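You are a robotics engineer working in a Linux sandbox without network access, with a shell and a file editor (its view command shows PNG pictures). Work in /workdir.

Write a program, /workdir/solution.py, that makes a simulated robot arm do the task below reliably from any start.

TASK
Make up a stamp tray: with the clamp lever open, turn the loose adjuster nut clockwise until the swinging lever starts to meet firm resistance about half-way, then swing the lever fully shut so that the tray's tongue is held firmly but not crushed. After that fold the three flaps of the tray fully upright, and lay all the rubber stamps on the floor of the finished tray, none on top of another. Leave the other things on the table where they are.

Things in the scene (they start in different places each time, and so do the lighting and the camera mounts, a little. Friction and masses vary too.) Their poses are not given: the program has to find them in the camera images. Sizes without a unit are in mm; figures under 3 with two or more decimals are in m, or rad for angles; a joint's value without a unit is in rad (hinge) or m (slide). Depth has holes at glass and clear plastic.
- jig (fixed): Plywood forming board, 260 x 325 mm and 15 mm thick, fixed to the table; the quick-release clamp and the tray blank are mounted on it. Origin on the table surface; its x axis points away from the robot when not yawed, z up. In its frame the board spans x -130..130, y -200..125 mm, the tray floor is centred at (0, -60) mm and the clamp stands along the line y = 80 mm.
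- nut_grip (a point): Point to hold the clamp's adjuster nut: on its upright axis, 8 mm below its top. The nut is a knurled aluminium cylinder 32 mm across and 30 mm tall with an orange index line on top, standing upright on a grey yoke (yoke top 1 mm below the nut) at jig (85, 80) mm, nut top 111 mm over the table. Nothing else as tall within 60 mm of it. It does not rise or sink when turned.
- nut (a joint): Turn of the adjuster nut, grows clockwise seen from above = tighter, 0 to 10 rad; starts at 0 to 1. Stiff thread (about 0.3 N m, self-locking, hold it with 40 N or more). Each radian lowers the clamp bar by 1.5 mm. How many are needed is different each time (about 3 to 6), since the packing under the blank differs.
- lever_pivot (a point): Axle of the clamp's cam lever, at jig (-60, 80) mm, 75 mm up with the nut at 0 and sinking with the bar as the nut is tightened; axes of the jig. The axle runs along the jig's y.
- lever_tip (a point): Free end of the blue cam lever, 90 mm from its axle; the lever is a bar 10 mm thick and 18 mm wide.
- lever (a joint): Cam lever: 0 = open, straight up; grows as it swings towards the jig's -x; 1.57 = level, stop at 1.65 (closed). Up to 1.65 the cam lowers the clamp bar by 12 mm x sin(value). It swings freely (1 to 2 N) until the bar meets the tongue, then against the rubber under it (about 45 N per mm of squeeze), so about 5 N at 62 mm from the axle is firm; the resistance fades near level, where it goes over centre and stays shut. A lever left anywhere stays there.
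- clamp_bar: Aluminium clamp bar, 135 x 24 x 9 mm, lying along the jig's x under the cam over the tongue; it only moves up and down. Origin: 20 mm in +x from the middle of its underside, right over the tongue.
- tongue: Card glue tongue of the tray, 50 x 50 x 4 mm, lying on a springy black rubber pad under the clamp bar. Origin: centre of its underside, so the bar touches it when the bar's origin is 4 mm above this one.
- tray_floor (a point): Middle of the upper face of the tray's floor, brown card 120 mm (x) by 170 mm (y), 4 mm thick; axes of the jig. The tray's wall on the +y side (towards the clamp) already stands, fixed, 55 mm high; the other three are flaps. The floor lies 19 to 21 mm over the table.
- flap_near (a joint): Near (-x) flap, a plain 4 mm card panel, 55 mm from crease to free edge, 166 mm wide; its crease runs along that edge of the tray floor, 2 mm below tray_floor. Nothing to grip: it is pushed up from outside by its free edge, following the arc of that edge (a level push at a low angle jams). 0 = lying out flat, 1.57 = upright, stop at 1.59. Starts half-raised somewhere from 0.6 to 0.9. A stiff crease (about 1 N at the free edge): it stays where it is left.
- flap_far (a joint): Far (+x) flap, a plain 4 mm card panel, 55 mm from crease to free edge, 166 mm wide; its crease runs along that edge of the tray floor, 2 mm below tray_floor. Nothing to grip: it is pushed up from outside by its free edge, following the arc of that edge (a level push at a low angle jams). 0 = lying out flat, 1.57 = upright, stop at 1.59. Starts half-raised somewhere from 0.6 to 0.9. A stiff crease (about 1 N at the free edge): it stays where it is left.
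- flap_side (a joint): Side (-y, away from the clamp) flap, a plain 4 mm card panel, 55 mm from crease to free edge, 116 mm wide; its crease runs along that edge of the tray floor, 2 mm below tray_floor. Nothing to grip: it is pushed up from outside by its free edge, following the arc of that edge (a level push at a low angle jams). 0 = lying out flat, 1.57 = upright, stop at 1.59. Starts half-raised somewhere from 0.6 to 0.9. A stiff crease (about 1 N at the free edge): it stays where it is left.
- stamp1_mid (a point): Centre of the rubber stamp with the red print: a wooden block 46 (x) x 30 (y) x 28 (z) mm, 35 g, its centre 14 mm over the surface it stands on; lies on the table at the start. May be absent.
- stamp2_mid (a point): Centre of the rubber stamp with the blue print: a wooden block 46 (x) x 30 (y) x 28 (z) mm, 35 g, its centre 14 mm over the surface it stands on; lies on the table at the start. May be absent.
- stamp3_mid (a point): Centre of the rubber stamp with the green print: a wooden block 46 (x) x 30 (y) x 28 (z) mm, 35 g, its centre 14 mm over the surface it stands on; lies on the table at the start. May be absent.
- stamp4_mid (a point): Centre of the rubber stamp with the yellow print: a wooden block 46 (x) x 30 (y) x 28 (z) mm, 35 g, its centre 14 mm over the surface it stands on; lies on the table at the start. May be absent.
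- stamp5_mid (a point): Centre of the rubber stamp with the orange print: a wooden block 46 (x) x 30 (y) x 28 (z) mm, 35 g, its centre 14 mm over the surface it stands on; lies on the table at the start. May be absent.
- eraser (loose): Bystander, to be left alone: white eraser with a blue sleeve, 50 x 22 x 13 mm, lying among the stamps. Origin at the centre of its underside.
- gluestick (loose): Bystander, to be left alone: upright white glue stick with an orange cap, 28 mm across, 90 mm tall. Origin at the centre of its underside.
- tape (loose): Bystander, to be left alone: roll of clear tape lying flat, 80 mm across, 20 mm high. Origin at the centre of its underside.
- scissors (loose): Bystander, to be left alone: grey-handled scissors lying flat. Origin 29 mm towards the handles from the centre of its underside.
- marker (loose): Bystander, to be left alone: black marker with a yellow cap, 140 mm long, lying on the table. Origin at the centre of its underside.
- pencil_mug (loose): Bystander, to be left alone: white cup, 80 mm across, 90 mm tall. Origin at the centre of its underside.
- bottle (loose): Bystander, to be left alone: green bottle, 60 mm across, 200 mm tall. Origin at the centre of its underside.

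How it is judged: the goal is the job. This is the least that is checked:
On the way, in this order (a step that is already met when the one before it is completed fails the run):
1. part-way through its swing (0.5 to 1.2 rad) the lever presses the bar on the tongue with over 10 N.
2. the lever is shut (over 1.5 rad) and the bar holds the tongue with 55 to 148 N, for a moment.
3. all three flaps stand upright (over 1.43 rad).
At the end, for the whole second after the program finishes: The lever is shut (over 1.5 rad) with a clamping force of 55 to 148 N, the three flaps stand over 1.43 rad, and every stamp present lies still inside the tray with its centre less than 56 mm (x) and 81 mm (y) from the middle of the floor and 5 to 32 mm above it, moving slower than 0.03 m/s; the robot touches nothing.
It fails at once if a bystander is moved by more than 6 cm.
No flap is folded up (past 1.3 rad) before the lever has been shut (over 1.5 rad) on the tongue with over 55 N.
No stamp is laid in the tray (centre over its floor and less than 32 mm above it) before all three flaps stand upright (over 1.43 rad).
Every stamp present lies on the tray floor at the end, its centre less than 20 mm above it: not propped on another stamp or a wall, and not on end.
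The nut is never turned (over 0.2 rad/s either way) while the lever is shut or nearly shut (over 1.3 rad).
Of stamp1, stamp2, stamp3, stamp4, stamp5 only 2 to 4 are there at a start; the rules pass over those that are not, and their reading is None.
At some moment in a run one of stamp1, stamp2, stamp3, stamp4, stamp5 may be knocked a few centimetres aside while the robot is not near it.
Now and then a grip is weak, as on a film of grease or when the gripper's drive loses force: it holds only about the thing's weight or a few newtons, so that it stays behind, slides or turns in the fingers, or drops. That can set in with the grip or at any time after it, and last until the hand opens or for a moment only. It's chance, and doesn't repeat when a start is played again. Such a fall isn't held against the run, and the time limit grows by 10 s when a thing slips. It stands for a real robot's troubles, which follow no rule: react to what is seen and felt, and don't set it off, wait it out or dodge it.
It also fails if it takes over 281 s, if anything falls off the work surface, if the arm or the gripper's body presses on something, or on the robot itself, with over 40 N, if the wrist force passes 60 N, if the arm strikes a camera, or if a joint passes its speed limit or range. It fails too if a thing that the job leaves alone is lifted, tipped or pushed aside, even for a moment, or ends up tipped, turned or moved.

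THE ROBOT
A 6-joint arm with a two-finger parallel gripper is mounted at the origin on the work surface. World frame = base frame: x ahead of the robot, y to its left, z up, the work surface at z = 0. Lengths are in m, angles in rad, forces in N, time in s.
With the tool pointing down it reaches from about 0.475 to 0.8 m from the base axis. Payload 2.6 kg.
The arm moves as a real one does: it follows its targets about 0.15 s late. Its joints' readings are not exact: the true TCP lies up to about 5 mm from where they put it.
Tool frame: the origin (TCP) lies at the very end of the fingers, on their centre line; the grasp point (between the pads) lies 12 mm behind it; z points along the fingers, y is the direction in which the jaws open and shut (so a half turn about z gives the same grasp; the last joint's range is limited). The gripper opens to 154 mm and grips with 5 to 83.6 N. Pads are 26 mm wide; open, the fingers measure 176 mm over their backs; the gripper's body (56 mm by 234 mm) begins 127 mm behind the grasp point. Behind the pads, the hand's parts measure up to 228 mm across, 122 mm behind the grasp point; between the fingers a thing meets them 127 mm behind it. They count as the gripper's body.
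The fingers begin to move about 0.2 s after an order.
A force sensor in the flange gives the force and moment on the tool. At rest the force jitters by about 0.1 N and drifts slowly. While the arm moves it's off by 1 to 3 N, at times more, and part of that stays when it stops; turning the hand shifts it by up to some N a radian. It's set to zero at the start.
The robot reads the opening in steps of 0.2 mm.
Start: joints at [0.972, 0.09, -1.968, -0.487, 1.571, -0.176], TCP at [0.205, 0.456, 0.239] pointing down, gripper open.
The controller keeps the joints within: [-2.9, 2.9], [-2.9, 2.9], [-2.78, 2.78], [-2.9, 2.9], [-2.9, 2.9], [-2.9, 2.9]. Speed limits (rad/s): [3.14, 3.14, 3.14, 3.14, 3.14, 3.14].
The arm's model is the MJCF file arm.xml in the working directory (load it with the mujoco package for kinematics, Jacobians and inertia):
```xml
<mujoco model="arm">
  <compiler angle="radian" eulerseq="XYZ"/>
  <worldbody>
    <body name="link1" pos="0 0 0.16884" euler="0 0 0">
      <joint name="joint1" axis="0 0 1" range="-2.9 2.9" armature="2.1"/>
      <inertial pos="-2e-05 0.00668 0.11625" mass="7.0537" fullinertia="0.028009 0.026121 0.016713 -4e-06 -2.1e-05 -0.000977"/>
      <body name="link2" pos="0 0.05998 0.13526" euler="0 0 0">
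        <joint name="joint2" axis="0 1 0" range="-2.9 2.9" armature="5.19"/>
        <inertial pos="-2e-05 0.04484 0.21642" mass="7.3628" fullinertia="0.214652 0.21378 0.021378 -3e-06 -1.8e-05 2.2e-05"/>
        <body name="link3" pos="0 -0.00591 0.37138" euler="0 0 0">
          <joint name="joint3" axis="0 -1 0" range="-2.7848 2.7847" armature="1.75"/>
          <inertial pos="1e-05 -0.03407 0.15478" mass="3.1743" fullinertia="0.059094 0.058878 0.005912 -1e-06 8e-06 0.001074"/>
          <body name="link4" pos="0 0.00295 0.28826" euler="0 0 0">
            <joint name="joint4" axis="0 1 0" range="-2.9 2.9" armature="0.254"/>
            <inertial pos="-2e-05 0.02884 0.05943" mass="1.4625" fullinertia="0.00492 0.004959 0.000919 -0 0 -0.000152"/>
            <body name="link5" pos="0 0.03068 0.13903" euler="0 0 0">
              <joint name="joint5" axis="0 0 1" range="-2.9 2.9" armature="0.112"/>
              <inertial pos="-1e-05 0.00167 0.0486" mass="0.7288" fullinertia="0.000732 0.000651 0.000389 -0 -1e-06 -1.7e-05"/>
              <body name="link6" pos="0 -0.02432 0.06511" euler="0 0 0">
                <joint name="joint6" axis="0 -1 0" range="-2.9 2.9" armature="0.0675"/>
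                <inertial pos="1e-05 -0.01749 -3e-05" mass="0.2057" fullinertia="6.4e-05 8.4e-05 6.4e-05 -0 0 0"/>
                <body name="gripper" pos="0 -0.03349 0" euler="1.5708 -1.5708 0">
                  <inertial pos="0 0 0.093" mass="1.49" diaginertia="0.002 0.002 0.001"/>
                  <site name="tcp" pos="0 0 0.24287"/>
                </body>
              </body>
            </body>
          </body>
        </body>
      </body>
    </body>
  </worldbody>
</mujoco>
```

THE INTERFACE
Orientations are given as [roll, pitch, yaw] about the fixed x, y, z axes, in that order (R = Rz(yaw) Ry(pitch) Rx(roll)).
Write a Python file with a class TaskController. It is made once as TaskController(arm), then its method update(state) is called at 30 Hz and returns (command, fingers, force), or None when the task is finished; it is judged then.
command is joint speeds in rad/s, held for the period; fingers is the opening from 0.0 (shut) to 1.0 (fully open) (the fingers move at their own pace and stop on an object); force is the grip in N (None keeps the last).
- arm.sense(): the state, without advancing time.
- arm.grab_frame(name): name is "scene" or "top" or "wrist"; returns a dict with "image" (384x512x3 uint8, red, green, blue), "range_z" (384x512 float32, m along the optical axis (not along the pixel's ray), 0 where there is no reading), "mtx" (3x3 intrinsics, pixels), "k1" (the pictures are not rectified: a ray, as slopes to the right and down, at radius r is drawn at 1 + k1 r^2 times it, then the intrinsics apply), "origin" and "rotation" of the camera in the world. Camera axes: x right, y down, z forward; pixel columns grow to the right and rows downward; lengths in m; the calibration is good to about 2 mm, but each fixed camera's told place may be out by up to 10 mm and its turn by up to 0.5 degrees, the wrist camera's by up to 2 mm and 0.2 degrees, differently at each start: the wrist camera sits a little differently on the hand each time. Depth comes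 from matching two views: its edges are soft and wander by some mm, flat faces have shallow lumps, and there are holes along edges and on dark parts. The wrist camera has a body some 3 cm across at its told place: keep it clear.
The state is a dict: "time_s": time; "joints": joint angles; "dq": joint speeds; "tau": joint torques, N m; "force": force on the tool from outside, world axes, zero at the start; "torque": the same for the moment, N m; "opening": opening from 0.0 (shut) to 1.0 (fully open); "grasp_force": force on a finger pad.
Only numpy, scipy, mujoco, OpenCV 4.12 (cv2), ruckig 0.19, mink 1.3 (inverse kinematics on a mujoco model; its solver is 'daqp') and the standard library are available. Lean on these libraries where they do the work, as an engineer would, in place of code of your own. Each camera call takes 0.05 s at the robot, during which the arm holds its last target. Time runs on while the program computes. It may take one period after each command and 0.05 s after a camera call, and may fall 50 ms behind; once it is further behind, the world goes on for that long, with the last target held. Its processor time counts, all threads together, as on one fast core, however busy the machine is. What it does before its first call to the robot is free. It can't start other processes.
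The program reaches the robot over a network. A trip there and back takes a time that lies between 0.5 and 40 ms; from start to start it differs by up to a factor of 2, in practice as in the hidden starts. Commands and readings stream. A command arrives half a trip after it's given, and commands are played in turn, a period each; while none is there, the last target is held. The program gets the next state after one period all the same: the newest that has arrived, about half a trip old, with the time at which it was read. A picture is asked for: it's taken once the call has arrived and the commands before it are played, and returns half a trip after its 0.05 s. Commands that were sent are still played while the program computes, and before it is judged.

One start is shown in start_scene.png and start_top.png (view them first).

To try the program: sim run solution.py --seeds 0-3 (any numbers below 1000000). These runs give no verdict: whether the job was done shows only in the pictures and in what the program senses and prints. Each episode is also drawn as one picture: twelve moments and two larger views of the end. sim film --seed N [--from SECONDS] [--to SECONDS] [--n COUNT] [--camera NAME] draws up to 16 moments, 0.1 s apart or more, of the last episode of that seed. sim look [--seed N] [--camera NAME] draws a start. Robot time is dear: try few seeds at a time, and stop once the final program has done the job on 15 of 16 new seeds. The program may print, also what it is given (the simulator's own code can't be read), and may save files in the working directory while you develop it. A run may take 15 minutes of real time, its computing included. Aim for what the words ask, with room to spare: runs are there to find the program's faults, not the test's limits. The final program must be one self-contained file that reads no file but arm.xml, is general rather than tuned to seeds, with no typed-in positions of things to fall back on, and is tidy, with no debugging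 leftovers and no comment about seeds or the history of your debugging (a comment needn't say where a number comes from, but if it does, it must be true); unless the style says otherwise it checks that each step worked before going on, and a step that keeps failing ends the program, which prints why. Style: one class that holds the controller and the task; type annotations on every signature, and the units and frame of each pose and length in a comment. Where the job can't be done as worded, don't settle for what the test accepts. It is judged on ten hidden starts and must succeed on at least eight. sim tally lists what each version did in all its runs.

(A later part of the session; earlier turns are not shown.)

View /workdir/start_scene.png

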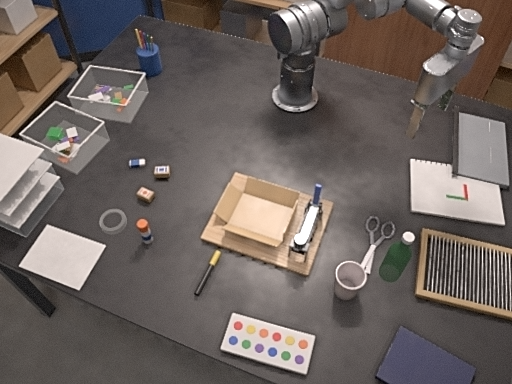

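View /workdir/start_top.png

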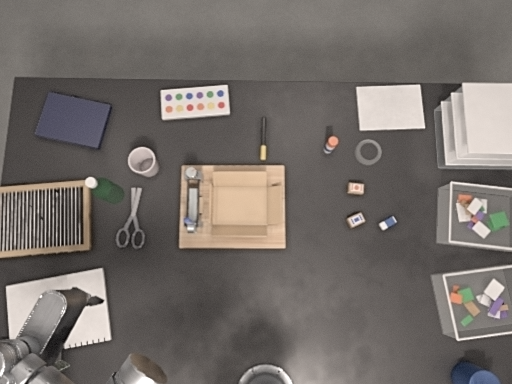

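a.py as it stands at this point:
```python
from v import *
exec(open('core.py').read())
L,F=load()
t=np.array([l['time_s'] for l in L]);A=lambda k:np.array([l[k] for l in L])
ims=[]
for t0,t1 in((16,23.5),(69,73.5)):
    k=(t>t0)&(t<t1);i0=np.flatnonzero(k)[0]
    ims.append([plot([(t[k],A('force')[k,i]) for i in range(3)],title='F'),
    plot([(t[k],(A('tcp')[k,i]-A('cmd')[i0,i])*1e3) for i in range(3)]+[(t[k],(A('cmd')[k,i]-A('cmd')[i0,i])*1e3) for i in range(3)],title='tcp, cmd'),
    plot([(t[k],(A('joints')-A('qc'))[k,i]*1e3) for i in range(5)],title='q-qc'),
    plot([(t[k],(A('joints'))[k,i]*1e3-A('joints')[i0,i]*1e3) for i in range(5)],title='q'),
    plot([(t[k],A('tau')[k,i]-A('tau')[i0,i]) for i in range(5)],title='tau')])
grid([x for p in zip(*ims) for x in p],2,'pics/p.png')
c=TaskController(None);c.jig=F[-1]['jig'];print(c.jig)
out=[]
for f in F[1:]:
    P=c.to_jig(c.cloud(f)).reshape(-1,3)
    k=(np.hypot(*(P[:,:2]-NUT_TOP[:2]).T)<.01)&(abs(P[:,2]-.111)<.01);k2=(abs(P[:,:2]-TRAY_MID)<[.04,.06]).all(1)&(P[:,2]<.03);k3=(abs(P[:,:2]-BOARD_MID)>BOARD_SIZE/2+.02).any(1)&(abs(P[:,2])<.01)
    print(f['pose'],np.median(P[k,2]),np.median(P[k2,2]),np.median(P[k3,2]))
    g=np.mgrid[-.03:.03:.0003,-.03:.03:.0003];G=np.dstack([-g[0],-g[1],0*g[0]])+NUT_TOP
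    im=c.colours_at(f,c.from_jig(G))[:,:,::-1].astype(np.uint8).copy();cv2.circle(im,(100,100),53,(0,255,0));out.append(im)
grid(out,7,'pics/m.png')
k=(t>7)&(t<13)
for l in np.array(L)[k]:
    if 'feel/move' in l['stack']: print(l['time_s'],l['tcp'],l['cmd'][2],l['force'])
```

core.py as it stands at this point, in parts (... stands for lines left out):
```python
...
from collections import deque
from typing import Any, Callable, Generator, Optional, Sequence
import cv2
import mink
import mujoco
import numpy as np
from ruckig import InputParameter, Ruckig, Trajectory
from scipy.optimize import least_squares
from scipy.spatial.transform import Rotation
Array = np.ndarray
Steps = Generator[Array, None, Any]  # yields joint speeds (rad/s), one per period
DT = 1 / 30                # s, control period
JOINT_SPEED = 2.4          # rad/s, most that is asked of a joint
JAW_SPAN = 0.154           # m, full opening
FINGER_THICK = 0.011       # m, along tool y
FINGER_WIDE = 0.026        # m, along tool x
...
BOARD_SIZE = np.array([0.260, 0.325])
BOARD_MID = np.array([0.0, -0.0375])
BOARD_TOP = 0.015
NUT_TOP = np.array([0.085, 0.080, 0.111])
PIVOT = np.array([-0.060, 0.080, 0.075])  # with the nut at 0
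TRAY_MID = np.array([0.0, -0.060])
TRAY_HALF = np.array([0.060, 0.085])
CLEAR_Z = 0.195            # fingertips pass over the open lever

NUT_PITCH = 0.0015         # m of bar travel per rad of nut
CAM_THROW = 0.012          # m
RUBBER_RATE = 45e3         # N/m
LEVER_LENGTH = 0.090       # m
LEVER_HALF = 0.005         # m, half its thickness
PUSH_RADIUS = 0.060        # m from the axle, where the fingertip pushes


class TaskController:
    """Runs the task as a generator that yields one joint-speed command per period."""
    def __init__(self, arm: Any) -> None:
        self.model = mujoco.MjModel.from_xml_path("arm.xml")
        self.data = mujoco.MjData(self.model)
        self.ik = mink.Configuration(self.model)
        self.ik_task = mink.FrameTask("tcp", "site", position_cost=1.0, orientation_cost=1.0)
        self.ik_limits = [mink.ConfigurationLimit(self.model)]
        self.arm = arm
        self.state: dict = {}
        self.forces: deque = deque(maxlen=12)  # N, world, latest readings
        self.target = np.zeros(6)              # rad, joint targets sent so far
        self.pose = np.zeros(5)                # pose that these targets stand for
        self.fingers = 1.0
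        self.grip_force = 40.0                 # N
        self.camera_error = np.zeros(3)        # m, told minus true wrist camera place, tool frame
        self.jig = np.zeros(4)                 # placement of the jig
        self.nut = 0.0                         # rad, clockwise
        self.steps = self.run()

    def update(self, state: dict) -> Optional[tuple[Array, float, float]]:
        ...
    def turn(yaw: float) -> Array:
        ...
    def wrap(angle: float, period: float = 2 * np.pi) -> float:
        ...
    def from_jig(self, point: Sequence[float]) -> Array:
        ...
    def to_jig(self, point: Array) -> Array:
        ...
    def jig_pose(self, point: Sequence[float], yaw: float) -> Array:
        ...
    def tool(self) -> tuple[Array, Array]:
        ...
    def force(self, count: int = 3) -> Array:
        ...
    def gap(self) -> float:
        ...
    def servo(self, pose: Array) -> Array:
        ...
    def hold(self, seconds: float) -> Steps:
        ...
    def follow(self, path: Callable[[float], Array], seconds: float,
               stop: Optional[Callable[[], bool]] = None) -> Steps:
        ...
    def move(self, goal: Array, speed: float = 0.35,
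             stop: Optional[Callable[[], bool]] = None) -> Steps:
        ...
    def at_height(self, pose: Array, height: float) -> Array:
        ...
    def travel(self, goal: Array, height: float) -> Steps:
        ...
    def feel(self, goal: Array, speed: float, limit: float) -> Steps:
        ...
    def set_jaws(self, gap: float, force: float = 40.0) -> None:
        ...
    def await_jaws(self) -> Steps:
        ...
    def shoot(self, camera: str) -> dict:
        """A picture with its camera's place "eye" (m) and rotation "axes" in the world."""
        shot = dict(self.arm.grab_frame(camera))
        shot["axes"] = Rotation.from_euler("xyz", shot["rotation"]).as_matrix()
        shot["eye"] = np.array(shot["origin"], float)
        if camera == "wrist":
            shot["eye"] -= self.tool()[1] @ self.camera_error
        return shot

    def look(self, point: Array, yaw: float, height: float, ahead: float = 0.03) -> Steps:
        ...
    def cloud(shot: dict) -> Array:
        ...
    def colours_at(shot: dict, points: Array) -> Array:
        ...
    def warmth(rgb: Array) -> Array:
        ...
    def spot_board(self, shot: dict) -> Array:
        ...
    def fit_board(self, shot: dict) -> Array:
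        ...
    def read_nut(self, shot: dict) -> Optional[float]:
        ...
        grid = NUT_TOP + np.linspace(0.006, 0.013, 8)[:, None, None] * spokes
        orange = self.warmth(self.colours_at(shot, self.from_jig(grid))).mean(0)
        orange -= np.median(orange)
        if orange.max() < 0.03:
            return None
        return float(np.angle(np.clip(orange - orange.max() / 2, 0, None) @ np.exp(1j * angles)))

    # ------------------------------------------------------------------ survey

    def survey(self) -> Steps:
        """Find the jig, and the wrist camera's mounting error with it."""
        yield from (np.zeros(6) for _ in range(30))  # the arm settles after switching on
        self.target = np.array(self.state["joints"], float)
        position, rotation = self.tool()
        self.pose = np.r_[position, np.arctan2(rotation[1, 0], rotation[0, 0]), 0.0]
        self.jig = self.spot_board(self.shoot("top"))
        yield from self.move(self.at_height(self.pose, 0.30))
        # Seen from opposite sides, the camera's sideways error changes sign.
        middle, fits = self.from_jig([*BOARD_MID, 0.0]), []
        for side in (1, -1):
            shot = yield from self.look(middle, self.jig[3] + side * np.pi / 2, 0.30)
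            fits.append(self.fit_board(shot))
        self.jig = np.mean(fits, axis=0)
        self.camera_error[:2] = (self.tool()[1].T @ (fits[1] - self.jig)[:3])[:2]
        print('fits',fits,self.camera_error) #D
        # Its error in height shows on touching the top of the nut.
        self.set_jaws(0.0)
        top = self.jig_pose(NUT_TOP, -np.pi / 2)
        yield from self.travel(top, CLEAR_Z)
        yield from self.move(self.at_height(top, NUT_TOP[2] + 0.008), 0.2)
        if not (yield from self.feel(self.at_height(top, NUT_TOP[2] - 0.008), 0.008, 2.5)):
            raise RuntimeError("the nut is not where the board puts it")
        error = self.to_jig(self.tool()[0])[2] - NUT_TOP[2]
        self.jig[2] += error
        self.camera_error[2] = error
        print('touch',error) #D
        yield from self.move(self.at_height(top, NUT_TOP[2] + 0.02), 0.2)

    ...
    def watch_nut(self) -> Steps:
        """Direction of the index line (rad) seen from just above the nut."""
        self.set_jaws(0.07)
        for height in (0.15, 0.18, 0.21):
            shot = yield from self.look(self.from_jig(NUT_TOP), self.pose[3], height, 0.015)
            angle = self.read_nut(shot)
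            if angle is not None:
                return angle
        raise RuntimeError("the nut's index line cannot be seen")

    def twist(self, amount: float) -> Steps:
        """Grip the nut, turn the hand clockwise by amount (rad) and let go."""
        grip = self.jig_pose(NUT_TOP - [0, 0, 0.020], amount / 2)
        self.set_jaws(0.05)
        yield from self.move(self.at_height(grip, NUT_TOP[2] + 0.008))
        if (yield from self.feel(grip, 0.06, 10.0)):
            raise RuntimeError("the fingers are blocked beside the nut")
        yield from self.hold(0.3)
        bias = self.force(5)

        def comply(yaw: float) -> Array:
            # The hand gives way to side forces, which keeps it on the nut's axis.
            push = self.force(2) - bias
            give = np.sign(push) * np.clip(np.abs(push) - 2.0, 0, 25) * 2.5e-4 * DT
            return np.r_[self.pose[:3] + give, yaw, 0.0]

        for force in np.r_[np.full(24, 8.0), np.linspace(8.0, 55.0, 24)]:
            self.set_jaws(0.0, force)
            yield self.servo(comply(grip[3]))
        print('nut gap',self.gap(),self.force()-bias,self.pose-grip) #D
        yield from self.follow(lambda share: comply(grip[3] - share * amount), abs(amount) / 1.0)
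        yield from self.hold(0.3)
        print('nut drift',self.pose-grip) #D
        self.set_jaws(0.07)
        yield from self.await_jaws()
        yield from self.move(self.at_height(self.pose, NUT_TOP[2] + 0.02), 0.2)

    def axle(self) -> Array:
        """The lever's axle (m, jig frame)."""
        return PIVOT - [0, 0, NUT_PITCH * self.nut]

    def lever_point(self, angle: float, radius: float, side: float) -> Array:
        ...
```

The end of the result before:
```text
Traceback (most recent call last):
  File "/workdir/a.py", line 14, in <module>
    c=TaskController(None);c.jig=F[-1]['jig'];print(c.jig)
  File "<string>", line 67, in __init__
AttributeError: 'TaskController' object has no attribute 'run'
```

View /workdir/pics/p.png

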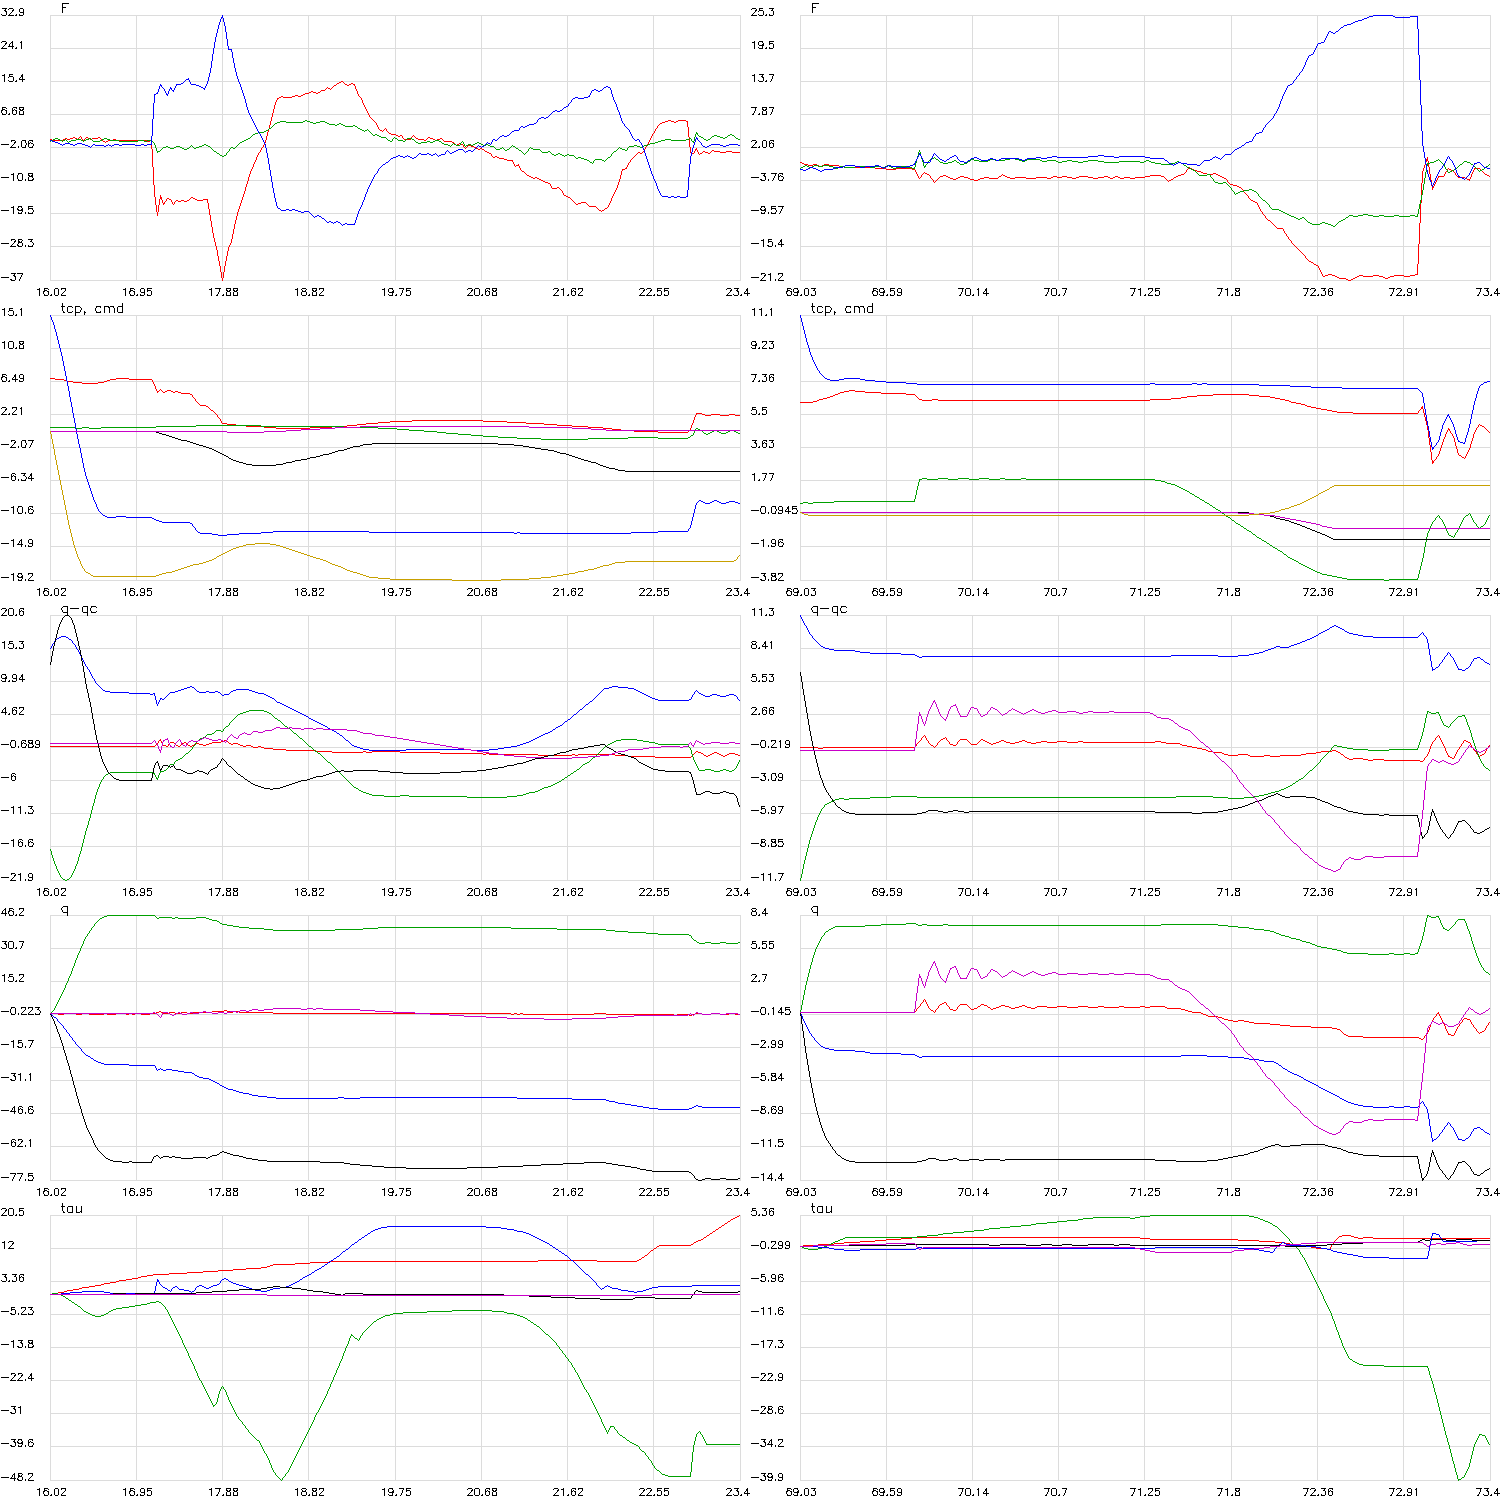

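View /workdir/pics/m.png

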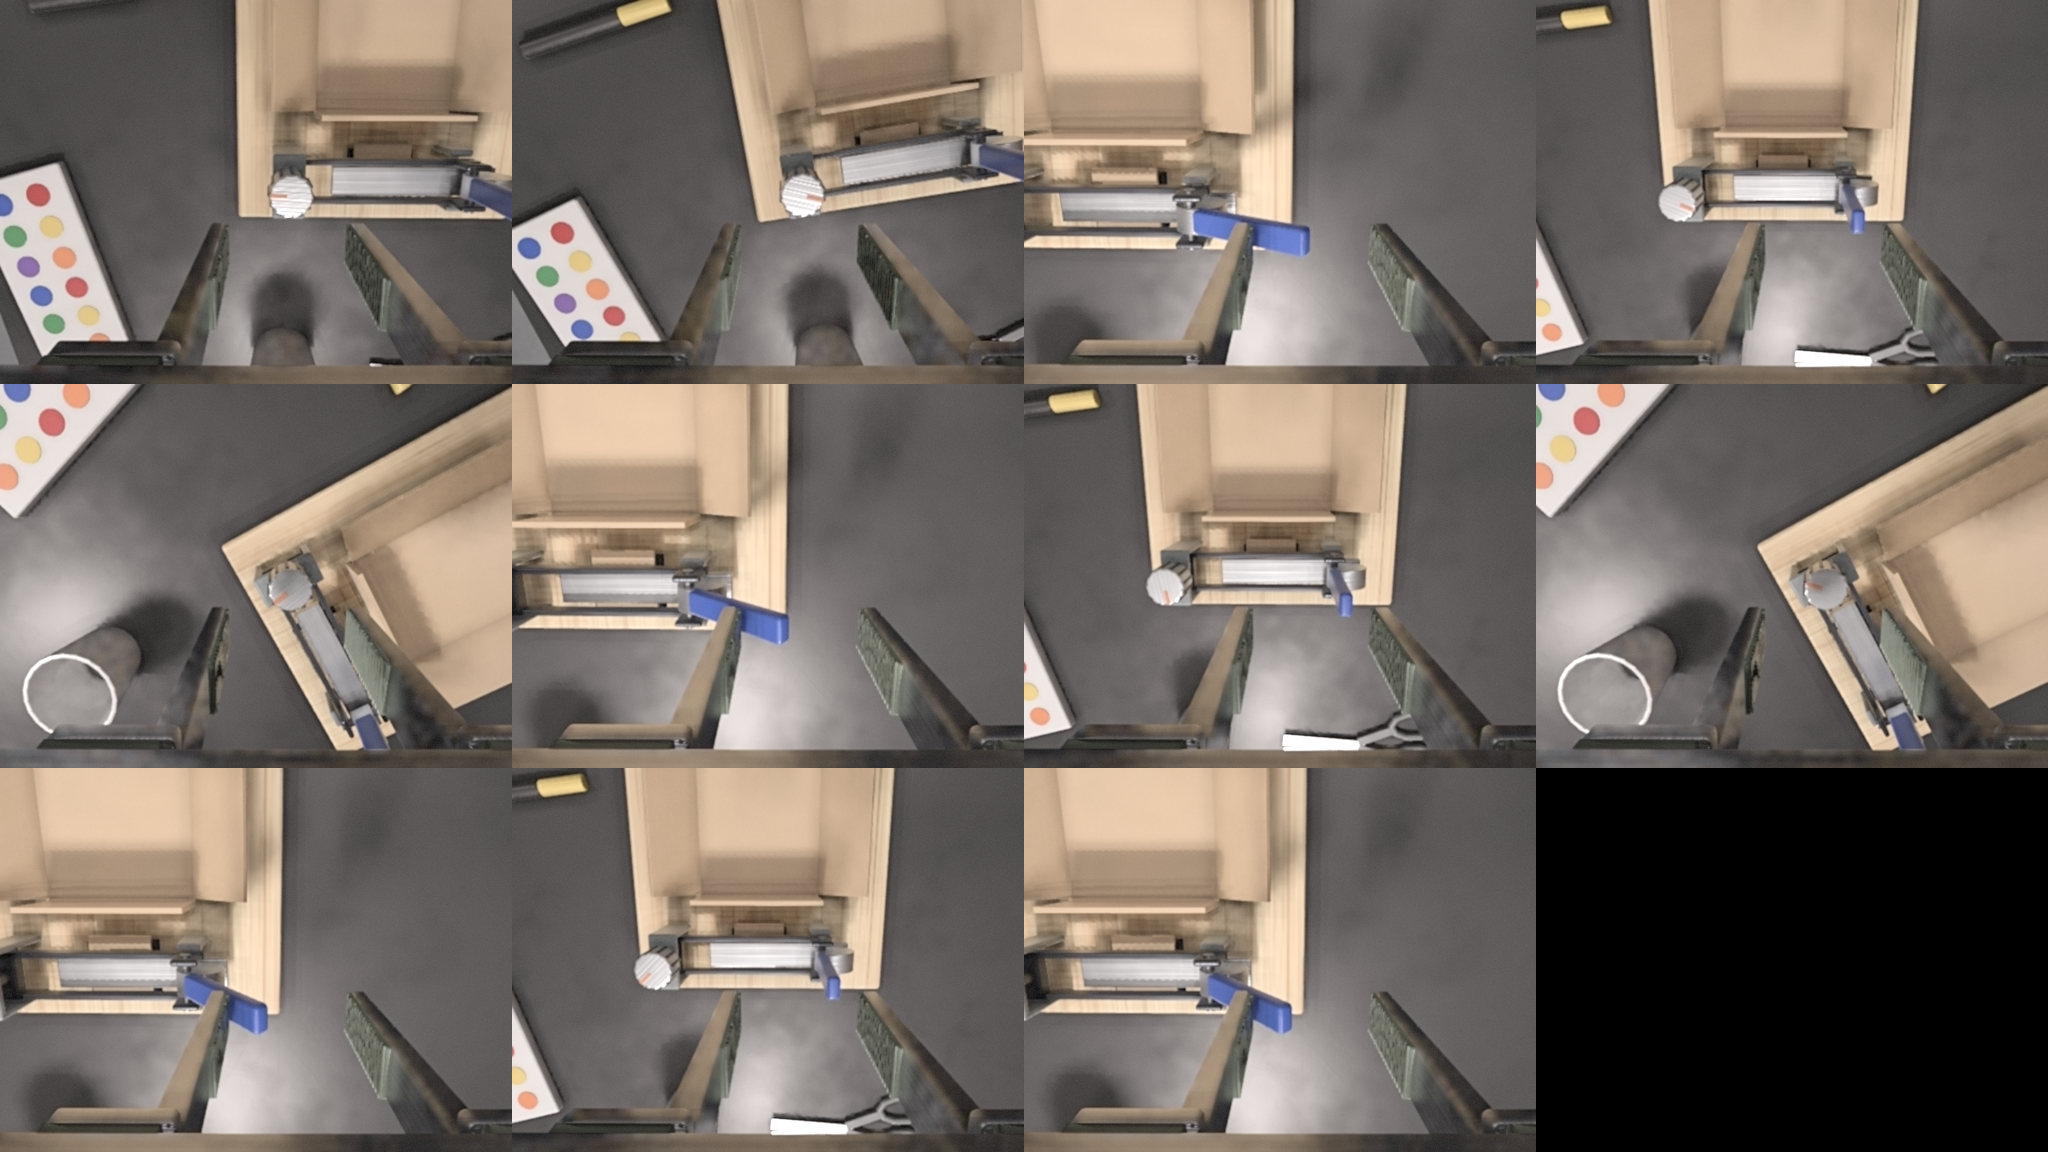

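```bash
cd /workdir; sed -i "s/exec(open('core.py').read())/exec(open('core.py').read()+open('e2_body.py').read())/" a.py; python a.py | tail -40
```

View /workdir/pics/m.png

```text
9.525 [0.6416 0.1727 0.1193] 0.11068881750504389 [-3.392  -0.3157 -1.361 ]
9.5583 [0.6416 0.1726 0.1191] 0.11042844663076826 [-3.2471 -0.278  -1.1142]
9.5917 [0.6416 0.1726 0.1189] 0.11016234672794999 [-3.3888 -0.0804 -1.2218]
9.625 [0.6416 0.1726 0.1187] 0.10989568006128332 [-3.4852 -0.0088 -0.7419]
9.6583 [0.6415 0.1727 0.1185] 0.10962901339461666 [-2.7857 -0.0014 -0.8257]
9.6917 [0.6415 0.1726 0.1182] 0.10936234672794999 [-2.9949  0.1765 -1.1922]
9.725 [0.6415 0.1726 0.1179] 0.10909568006128333 [-2.9186  0.0156 -1.2516]
9.7583 [0.6415 0.1726 0.1176] 0.10882901339461666 [-3.3074  0.1631 -1.1683]
9.7917 [0.6415 0.1726 0.1174] 0.10856234672795 [-3.2256  0.2545 -1.0367]
9.825 [0.6415 0.1726 0.1171] 0.10829568006128332 [-3.126   0.2594 -1.3352]
9.8583 [0.6415 0.1726 0.1168] 0.10802901339461665 [-3.0001  0.3863 -1.4992]
9.8917 [0.6415 0.1726 0.1166] 0.10776234672794999 [-3.2405  0.3005 -1.8357]
9.925 [0.6415 0.1726 0.1163] 0.10749568006128332 [-3.4034 -0.0326 -1.767 ]
9.9583 [0.6415 0.1726 0.116 ] 0.10722901339461666 [-3.2477 -0.0362 -1.7955]
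9.9917 [0.6415 0.1726 0.1158] 0.10696234672794999 [-3.1499  0.214  -1.4098]
10.025 [0.6415 0.1726 0.1155] 0.10669568006128333 [-3.2926  0.6491 -1.1969]
10.0583 [0.6415 0.1726 0.1152] 0.10642901339461666 [-3.0604  0.215  -1.2134]
10.0917 [0.6415 0.1726 0.115 ] 0.10616234672795 [-2.8349  0.0774 -1.5564]
10.125 [0.6415 0.1726 0.1147] 0.10589568006128332 [-2.8802 -0.0705 -1.5797]
10.1583 [0.6415 0.1726 0.1144] 0.10562901339461665 [-3.0178  0.3158 -1.7568]
10.1917 [0.6415 0.1726 0.1142] 0.10536234672794999 [-3.1363 -0.0613 -1.7073]
10.225 [0.6415 0.1726 0.1139] 0.10509568006128332 [-2.9102  0.0183 -1.6665]
10.2583 [0.6415 0.1726 0.1136] 0.10482901339461666 [-3.1177 -0.2159 -1.6215]
10.2917 [0.6415 0.1726 0.1134] 0.10456234672794999 [-2.984  -0.0292 -1.9358]
10.325 [0.6415 0.1726 0.1131] 0.10429568006128333 [-2.7186 -0.0515 -1.9046]
10.3583 [0.6415 0.1726 0.1128] 0.10402901339461665 [-2.8364 -0.0652 -1.578 ]
10.3917 [0.6415 0.1726 0.1126] 0.10376234672794998 [-3.1823  0.3639 -1.3806]
10.425 [0.6415 0.1726 0.1123] 0.10349568006128332 [-3.1091  0.0922 -1.5465]
10.4583 [0.6415 0.1726 0.112 ] 0.10322901339461665 [-3.0265  0.117  -1.4897]
10.4917 [0.6415 0.1726 0.1118] 0.10296234672794999 [-3.491  -0.1582 -1.8708]
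10.525 [0.6415 0.1726 0.1115] 0.10269568006128332 [-3.277   0.2249 -1.8267]
10.5583 [0.6415 0.1726 0.1112] 0.10242901339461666 [-3.158   0.1135 -1.4497]
10.5917 [0.6416 0.1726 0.111 ] 0.10216234672794999 [-3.1862 -0.0254 -1.3789]
10.625 [0.6416 0.1726 0.1107] 0.10189568006128333 [-2.9458  0.207  -1.5111]
10.6583 [0.6416 0.1726 0.1104] 0.10162901339461666 [-2.6598  0.5715 -1.636 ]
10.6917 [0.6416 0.1726 0.1102] 0.10136234672794998 [-2.4653  0.6199 -1.1119]
10.725 [0.6416 0.1726 0.1099] 0.10109568006128332 [-2.6411  0.7623 -1.5109]
10.7583 [0.6416 0.1726 0.1096] 0.10082901339461665 [-2.8216  0.4585 -1.6264]
10.7917 [0.6416 0.1726 0.1094] 0.10056234672794999 [-2.994   0.1525 -1.3796]
10.825 [0.6416 0.1726 0.1092] 0.10029568006128332 [-4.6107 -0.2171  1.7778]
numpy/_core/fromnumeric.py:3860: RuntimeWarning: Mean of empty slice.
  return _methods._mean(a, axis=axis, dtype=dtype,
numpy/_core/_methods.py:144: RuntimeWarning: invalid value encountered in scalar divide
  ret = ret.dtype.type(ret / rcount)
```

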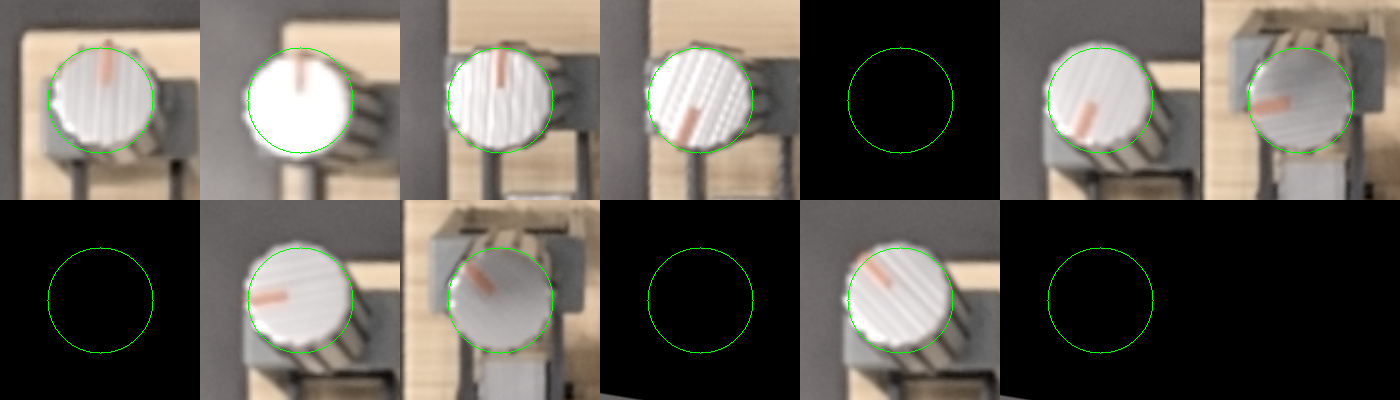

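```bash
cd /workdir; python a.py 2>/dev/null| head -15
```

```text
[ 0.5389  0.1058 -0.0018 -0.153 ]
[0.5366 0.0387 0.3    1.4086 0.    ] 0.106103759344391 0.01417211630070915 -0.0051731285636603536
[ 0.5463  0.0979  0.3    -1.733   0.    ] 0.10599370320470076 0.014309010014823778 -0.005409453541052309
[ 0.6374  0.1867  0.1482 -1.7237  0.    ] 0.11305297464404153 0.020824304928677276 0.0007073357693207633
[ 0.6399  0.1861  0.1482 -1.8934  0.    ] 0.11316683140443769 0.02077064645042616 0.0007605667456063031
[ 0.4066  0.2077  0.0977 -1.7237  0.    ] nan 0.02140854437047658 0.0022627588159118
[ 0.5138  0.1898  0.1932 -1.7237  0.    ] 0.1125424690208476 0.020479579245362325 0.000809434780974741
[ 0.6232  0.181   0.1482 -0.653   0.    ] 0.11294336865562339 0.021148334221458967 0.000561379184511171
[ 0.4123  0.2068  0.1068 -1.7237  0.    ] nan 0.02129609290054814 0.0021377070424888484
[ 0.5138  0.1898  0.1932 -1.7237  0.    ] 0.11260002751406738 0.020446076523672432 0.0008095990965972938
[ 0.6232  0.181   0.1482 -0.653   0.    ] 0.11292372352004311 0.02115617655694431 0.000567587921448412
[ 0.418   0.206   0.1123 -1.7237  0.    ] nan 0.021270674261276004 0.0021046283009332895
[ 0.5138  0.1898  0.1932 -1.7237  0.    ] 0.11240842067881933 0.020402986532404868 0.0008111748202545704
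[ 0.4173  0.2061  0.1115 -1.7237  0.    ] nan 0.021306700685890537 0.002090854778868015
9.1917 [0.642  0.1727 0.1201] 0.11192492168385829 [-2.8705  0.0342 -1.4841]
```

```bash
cd /workdir; python - <<'E'
s=open('core.py').read()
s=s[:s.index("    # ------------------------------------------------------------------ survey")]
s=s.replace("""self.camera_error = np.zeros(3)        # m, told minus true wrist camera place, tool frame
""","""self.camera_error = np.zeros(3)        # m, told minus true wrist camera place, tool frame
        self.depth_scale = 1.0                 # true over told range of the wrist camera
""")
s=s.replace("""            shot["eye"] -= self.tool()[1] @ self.camera_error
""","""            shot["eye"] -= self.tool()[1] @ self.camera_error
            shot["range_z"] = shot["range_z"] * self.depth_scale
""")
s=s.replace("""NUT_PITCH = 0.0015 """,'''CREASE_Z = 0.018
FLAP_LENGTH = 0.055
CARD_HALF = 0.002          # half the card's thickness
FLAPS = {"far": (1, 0), "near": (-1, 0), "side": (0, -1)}  # outward directions

NUT_FIRST = 3.2            # rad, about the least that the clamp ever needs
BITE_ANGLE = 0.95          # rad of lever where the bar should meet the tongue: about 100 N shut
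BITE_TOLERANCE = 0.04      # rad
TRIAL_ANGLE = 1.26         # rad, end of a trial swing
LEVER_JAWS = 0.050         # m between the pads, which straddle the lever
NUT_PITCH = 0.0015 ''').replace("RUBBER_RATE = 45e3         # N/m\n","")
open('core.py','w').write(s)
E
cat > task1.py <<'E'
    def read_lever(self, shot: dict) -> float:
        """Angle of the blue lever (rad) in a wrist picture."""
        arm = self.to_jig(self.cloud(shot))[self.warmth(shot["image"]) < -0.15] - self.axle()
        radius = np.hypot(arm[:, 0], arm[:, 2])
        arm = arm[(np.abs(arm[:, 1]) < 0.015) & (radius > 0.05) & (radius < LEVER_LENGTH + 0.01)]
        if len(arm) < 20:
            raise RuntimeError("the lever cannot be seen")
        return float(np.median(np.arctan2(-arm[:, 0], arm[:, 2])))

    def read_flap(self, points: Array, name: str) -> float:
        """Angle of a flap (rad) from points (m, jig frame) seen from above the tray."""
        outward = np.array(FLAPS[name])
        offset = points[..., :2] - TRAY_MID
        out = offset @ outward - TRAY_HALF @ np.abs(outward)
        up = points[..., 2] - CREASE_Z
        face = ((np.abs(offset @ outward[::-1]) < 0.045) & (out > -0.008) & (up > 0.015)
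                & (np.abs(np.hypot(out, up) - 0.044) < 0.010))
        if face.sum() < 30:
            return 0.0
        return float(np.median(np.arctan2(up[face], out[face] + CARD_HALF)))

    # ------------------------------------------------------------------ survey

    def adopt_readings(self) -> None:
        """Take the joint readings of the resting arm as its targets."""
        self.target = np.array(self.state["joints"], float)
        position, rotation = self.tool()
        self.pose = np.r_[position, np.arctan2(rotation[1, 0], rotation[0, 0]), 0.0]

    def survey(self) -> Steps:
        """Find the jig, and the wrist camera's errors with it."""
        self.jig = self.spot_board(self.shoot("top"))
        self.adopt_readings()
        yield from self.move(self.at_height(self.pose, 0.30))
        # Seen from opposite sides, the camera's sideways error changes sign.
        middle, fits = self.from_jig([*BOARD_MID, 0.0]), []
        for side in (1, -1):
            shot = yield from self.look(middle, self.jig[3] + side * np.pi / 2, 0.30)
            fits.append(self.fit_board(shot))
        self.jig = np.mean(fits, axis=0)
        self.camera_error[:2] = (self.tool()[1].T @ (fits[1] - self.jig)[:3])[:2]
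        self.adopt_readings()  # the arm starts sagging below its targets, but has now caught up
        print('fits',fits,self.camera_error) #D
        # Its error in range shows on touching the top of the nut.
        self.set_jaws(0.0)
        top = self.jig_pose(NUT_TOP, -np.pi / 2)
        yield from self.move(self.at_height(top, CLEAR_Z))
        yield from self.move(self.at_height(top, NUT_TOP[2] + 0.013), 0.2)
        if not (yield from self.feel(self.at_height(top, NUT_TOP[2] - 0.012), 0.01, 2.5)):
            raise RuntimeError("the nut is not where the board puts it")
        error = self.to_jig(self.tool()[0])[2] - NUT_TOP[2]
        self.depth_scale = 1 - error / (shot["eye"][2] - self.jig[2])
        self.jig[2] += error
        print('touch',error) #D
        yield from self.move(self.at_height(top, NUT_TOP[2] + 0.02), 0.2)

    # ------------------------------------------------------------------ clamp

    def axle(self) -> Array:
        """The lever's axle (m, jig frame)."""
        return PIVOT - [0, 0, NUT_PITCH * self.nut]

    def watch_nut(self, expected: float) -> Steps:
        """Update the nut's turn from its index line, to within pi of `expected` (rad)."""
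        self.set_jaws(0.06)
        for height in (0.15, 0.18, 0.21):
            shot = yield from self.look(self.from_jig(NUT_TOP), self.pose[3], height, 0.015)
            angle = self.read_nut(shot)
            if angle is not None:
                self.nut = expected + self.wrap(angle - expected)
                print('nut',self.nut,self.state['time_s']) #D
                return
        raise RuntimeError("the nut's index line cannot be seen")

    def twist(self, amount: float) -> Steps:
        """Grip the nut, turn the hand clockwise by amount (rad) and let go."""
        grip = self.jig_pose(NUT_TOP - [0, 0, 0.020], amount - np.pi / 2)
        self.set_jaws(0.044)
        yield from self.move(self.at_height(grip, self.pose[2] - self.jig[2]))
        yield from self.move(self.at_height(grip, NUT_TOP[2] + 0.006), 0.2)
        if (yield from self.feel(grip, 0.05, 8.0)):
            raise RuntimeError("the fingers are blocked beside the nut")
        # Closing softly keeps the first pad that lands from jolting the wrist.
        for force in np.r_[np.full(14, 8.0), np.linspace(8.0, 55.0, 12), np.full(6, 55.0)]:
            self.set_jaws(0.0, force)
            yield self.servo(grip)
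        yield from self.follow(lambda share: grip - [0, 0, 0, share * amount, 0], abs(amount) / 1.2,
                               lambda: np.linalg.norm(self.force(2)) > 30)
        yield from self.hold(0.3)
        self.set_jaws(0.06)
        yield from self.hold(0.45)
        yield from self.move(self.at_height(self.pose, NUT_TOP[2] + 0.015), 0.2)

    def set_nut(self, goal: float) -> Steps:
        """Bring the nut to a turn (rad), gripping again if it slips in the fingers."""
        if not 0.0 < goal < 9.5:
            raise RuntimeError("the nut's thread is too short for this blank")
        for _ in range(5):
            amount = float(np.clip(goal - self.nut, -0.8, 3.3))
            yield from self.twist(amount)
            yield from self.watch_nut(self.nut + amount / 2)
            if abs(goal - self.nut) < 0.15:
                return
        raise RuntimeError("the nut keeps slipping in the fingers")

    def lever_pose(self, angle: float, closing: bool) -> Array:
        """Pose that touches the lever at an angle (rad) with one of the straddling pads.

        To close it, the lower edge of the far pad pushes its back; to open it, the face of the
        near pad pushes its tip.
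        """
        radius, side = (PUSH_RADIUS, LEVER_HALF) if closing else (LEVER_LENGTH, -LEVER_HALF)
        sin, cos = np.sin(angle), np.cos(angle)
        contact = self.axle() + [side * cos - radius * sin, 0.0, radius * cos + side * sin]
        to_tcp = [-LEVER_JAWS / 2, 0, 0] if closing else [LEVER_JAWS / 2, 0, -0.010]
        return self.jig_pose(contact + to_tcp, -np.pi / 2)

    def pushed_angle(self) -> float:
        """Angle of the lever (rad) if it touches the pad that closes it."""
        x, _, z = self.to_jig(self.tool()[0]) + [self.gap() / 2, 0, 0] - self.axle()
        return float(np.arctan2(-x, z) + np.arcsin(LEVER_HALF / np.hypot(x, z)))

    def swing(self, start: float, end: float, rate: float, stop: Callable[[], bool]) -> Steps:
        """Push the lever from one angle to another (rad) at a rate (rad/s).

        Returns True if stop() ended the swing early.
        """
        return (yield from self.follow(
            lambda share: self.lever_pose(start + share * (end - start), end > start),
            abs(end - start) / rate, stop))

    @staticmethod
    def fit_bite(samples: Array) -> Optional[float]:
        """Lever angle (rad) where the rubber starts to resist, from (angle, pad force) rows."""
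        angle, force = samples[samples[:, 0] > max(0.2, samples[-1, 0] - 0.4)].T
        best, least, rise = None, np.inf, 0.0
        for bite in np.arange(angle[0] + 0.04, angle[-1] - 0.02, 0.002):
            squeeze = np.clip(np.sin(angle) - np.sin(bite), 0, None) * np.cos(angle)
            design = np.c_[np.ones_like(angle), angle, squeeze]
            weights = np.linalg.lstsq(design, force, rcond=None)[0]
            misfit = np.linalg.norm(design @ weights - force)
            if misfit < least:
                best, least, rise = float(bite), misfit, weights[2] * squeeze[-1]
        print('bite',best,rise,least,samples[-1]) #D
        return best if rise > 0.3 else None

    def try_lever(self) -> Steps:
        """Swing the open lever until it resists firmly.

        Returns the angle (rad) where the resistance began, or None if there was none.
        """
        start = self.lever_pose(-0.15, True)
        self.set_jaws(LEVER_JAWS, 80.0)
        yield from self.travel(start, CLEAR_Z)
        yield from self.move(start, 0.15)
        samples: list[tuple[float, float]] = []

        def firm() -> bool:
            samples.append((self.pushed_angle(), self.state["grasp_force"]))
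            free = [force for angle, force in samples if angle > 0.15]
            return samples[-1][1] > (np.median(free) + 1.2 if free else 4.0)

        yield from self.swing(-0.15, TRIAL_ANGLE, 0.4, firm)
        for _ in range(9):
            yield self.servo(self.pose)
            firm()
        if samples[-1][0] < 0.3 or samples[-1][1] < 0.15:
            raise RuntimeError("the lever does not swing as it should")
        return self.fit_bite(np.array(samples))

    def open_lever(self) -> Steps:
        """Swing the lever back upright from the end of a trial swing."""
        for _ in range(2):
            angle = self.pushed_angle()
            yield from self.move(self.lever_pose(angle, False) - self.from_jig_step([0.005, 0, 0]), 0.1)
            yield from self.swing(angle, 0.04, 0.8, lambda: self.state["grasp_force"] > 3.0)
            yield from self.hold(0.2)
            yield from self.move(self.pose + self.from_jig_step([-0.012, 0, 0.005]), 0.15)
            yield from self.move(self.at_height(self.pose, CLEAR_Z), 0.25)
            yield from self.hold(0.2)
            angle=self.read_lever(self.shoot("wrist"))
            print('open',angle) #D
            if angle > 0.35:
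                raise RuntimeError("the lever did not open")
            return

    def from_jig_step(self, step: Sequence[float]) -> Array:
        """Change of pose for a step (m) along the jig's axes."""
        return np.r_[self.turn(self.jig[3]) @ step, 0.0, 0.0]

    def shut_lever(self) -> Steps:
        """Carry on from a trial swing, over centre and on to the stop."""
        yield from self.swing(self.pushed_angle(), 1.56, 0.4, lambda: self.state["grasp_force"] > 12.0)
        yield from self.swing(1.56, 1.72, 0.12, lambda: self.pushed_angle() > 1.56 and self.state["grasp_force"] > 3.5)
        angle = self.pushed_angle()
        print('shut',angle,self.state['grasp_force']) #D
        yield from self.move(self.at_height(self.pose, 0.13), 0.2)
        yield from self.hold(0.2)
        seen=self.read_lever(self.shoot("wrist"))
        print('seen',seen) #D
        if angle < 1.55:
            raise RuntimeError("the lever did not shut")

    def clamp(self) -> Steps:
        """Tighten the nut, trying the lever after each turn, until it bites at the right angle."""
        yield from self.watch_nut(0.5)
        goal = NUT_FIRST
        for _ in range(7):
            yield from self.set_nut(goal)
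            bite = yield from self.try_lever()
            if bite is not None and abs(bite - BITE_ANGLE) < BITE_TOLERANCE:
                yield from self.shut_lever()
                return
            yield from self.open_lever()
            slack = CAM_THROW * (np.sin(TRIAL_ANGLE if bite is None else bite) - np.sin(BITE_ANGLE))
            goal = self.nut + slack / NUT_PITCH
        raise RuntimeError("the nut could not be set so that the lever bites half-way")

    # ------------------------------------------------------------------ flaps

    def fold(self, name: str) -> Steps:
        """Push a flap up to its stop, with a pad that follows the arc of its free edge."""
        outward, jaws = np.array(FLAPS[name]), 0.05
        crease = TRAY_MID + outward * TRAY_HALF

        def pose_at(angle: float) -> Array:
            out = FLAP_LENGTH * np.cos(angle) + CARD_HALF * np.sin(angle)
            up = FLAP_LENGTH * np.sin(angle) - CARD_HALF * np.cos(angle)
            return self.jig_pose([*(crease + outward * (out - jaws / 2)), CREASE_Z + up - 0.009],
                                 -np.pi / 2 if outward[0] else 0.0)

        jaws = 0.08
        self.set_jaws(jaws, 80.0)
        start = pose_at(0.55) + self.from_jig_step([*(0.006 * outward), 0.0])
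        yield from self.travel(start, 0.10)
        yield from self.move(start, 0.15, lambda: self.force(2)[2] > 12)
        yield from self.move(pose_at(0.55), 0.05)
        yield from self.follow(lambda share: pose_at(0.55 + 0.93 * share), 1.5,
                               lambda: self.state["grasp_force"] > 5.0)
        hit=yield from self.follow(lambda share: pose_at(1.48 + 0.22 * share), 1.4,
                               lambda: self.state["grasp_force"] > 1.6)
        print(name,hit,(self.to_jig(self.tool()[0])[:2]-crease)@outward+self.gap()/2) #D
        yield from self.move(self.pose + self.from_jig_step([*(0.010 * outward), 0.0]), 0.1)
        yield from self.move(self.at_height(self.pose, 0.10), 0.2)

    def view_tray(self) -> Steps:
        """Wrist picture from straight above the tray, fingers wide open."""
        self.set_jaws(JAW_SPAN)
        middle = self.from_jig([*TRAY_MID, 0.0])
        if self.pose[2] < self.jig[2] + 0.12:
            yield from self.move(self.at_height(self.pose, 0.12), 0.25)
        return (yield from self.look(middle, self.jig[3], 0.19, 0.07))

    def fold_flaps(self) -> Steps:
        """Fold the flaps until the camera sees all three upright."""
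        leaning = list(FLAPS)
        for _ in range(3):
            for name in leaning:
                yield from self.fold(name)
            points = self.to_jig(self.cloud((yield from self.view_tray())))
            print('flaps',[self.read_flap(points, name) for name in FLAPS],self.state['time_s']) #D
            leaning = [name for name in FLAPS if self.read_flap(points, name) < 1.48]
            if not leaning:
                return
        raise RuntimeError(f"the {leaning[0]} flap does not stay upright")
E
cat > e3_body.py <<'E'
    def run(self):
        yield from self.survey()
        yield from self.clamp()
        yield from self.fold_flaps()
        self.shoot('top')
        yield from self.look(np.array([.52,-.33]),-.5,.19,.06)
E
cat core.py task1.py e3_body.py devwrap.py > e3.py; sim run e3.py --seeds 3-4
```

```text
seed 3: ran (38.62 s)
  peaks (forces smoothed over 0.04 s; joint_speed as a share of its limit): {'wrist_N': 12.35, 'joint_speed': 0.56}
  printed:
    data/r382870.pkl
    fits [array([ 0.5322,  0.1002, -0.0019,  0.0445]), array([ 0.5317,  0.101 , -0.0021,  0.0449])] [-0.0004  0.0002  0.    ]
    touch 1.45069465681269e-05
    nut 0.24534179137690648 11.4083
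    nut 3.0406391085052302 21.9667
    nut 3.1954830174682773 28.525
    bite 0.8979604275534303 2.327094605117072 0.3890601198181886 [0.9912 3.6025]
    open 0.6576445038312508
    Stopped at 37 s: the lever did not open
seed 4: ran (38.28 s)
  peaks (forces smoothed over 0.04 s; joint_speed as a share of its limit): {'wrist_N': 11.66, 'joint_speed': 0.56}
  printed:
    data/r357246.pkl
    fits [array([ 0.5662,  0.123 , -0.005 , -0.1553]), array([ 0.5652,  0.1228, -0.0052, -0.154 ])] [0.0002 0.0005 0.    ]
    touch 0.002987981081955457
    nut 0.28799149353485554 11.0917
    nut 2.942832950960472 21.6167
    nut 3.221131676003946 28.3667
    bite 0.8020865839298026 2.8171849401937177 0.20811886001488986 [0.8946 3.8313]
    open 0.5678863977020367
    Stopped at 37 s: the lever did not open
seed 3 drawn, picture: /workdir/pics/film_5_3.png
seed 4 drawn, picture: /workdir/pics/film_5_4.png
2 run
```

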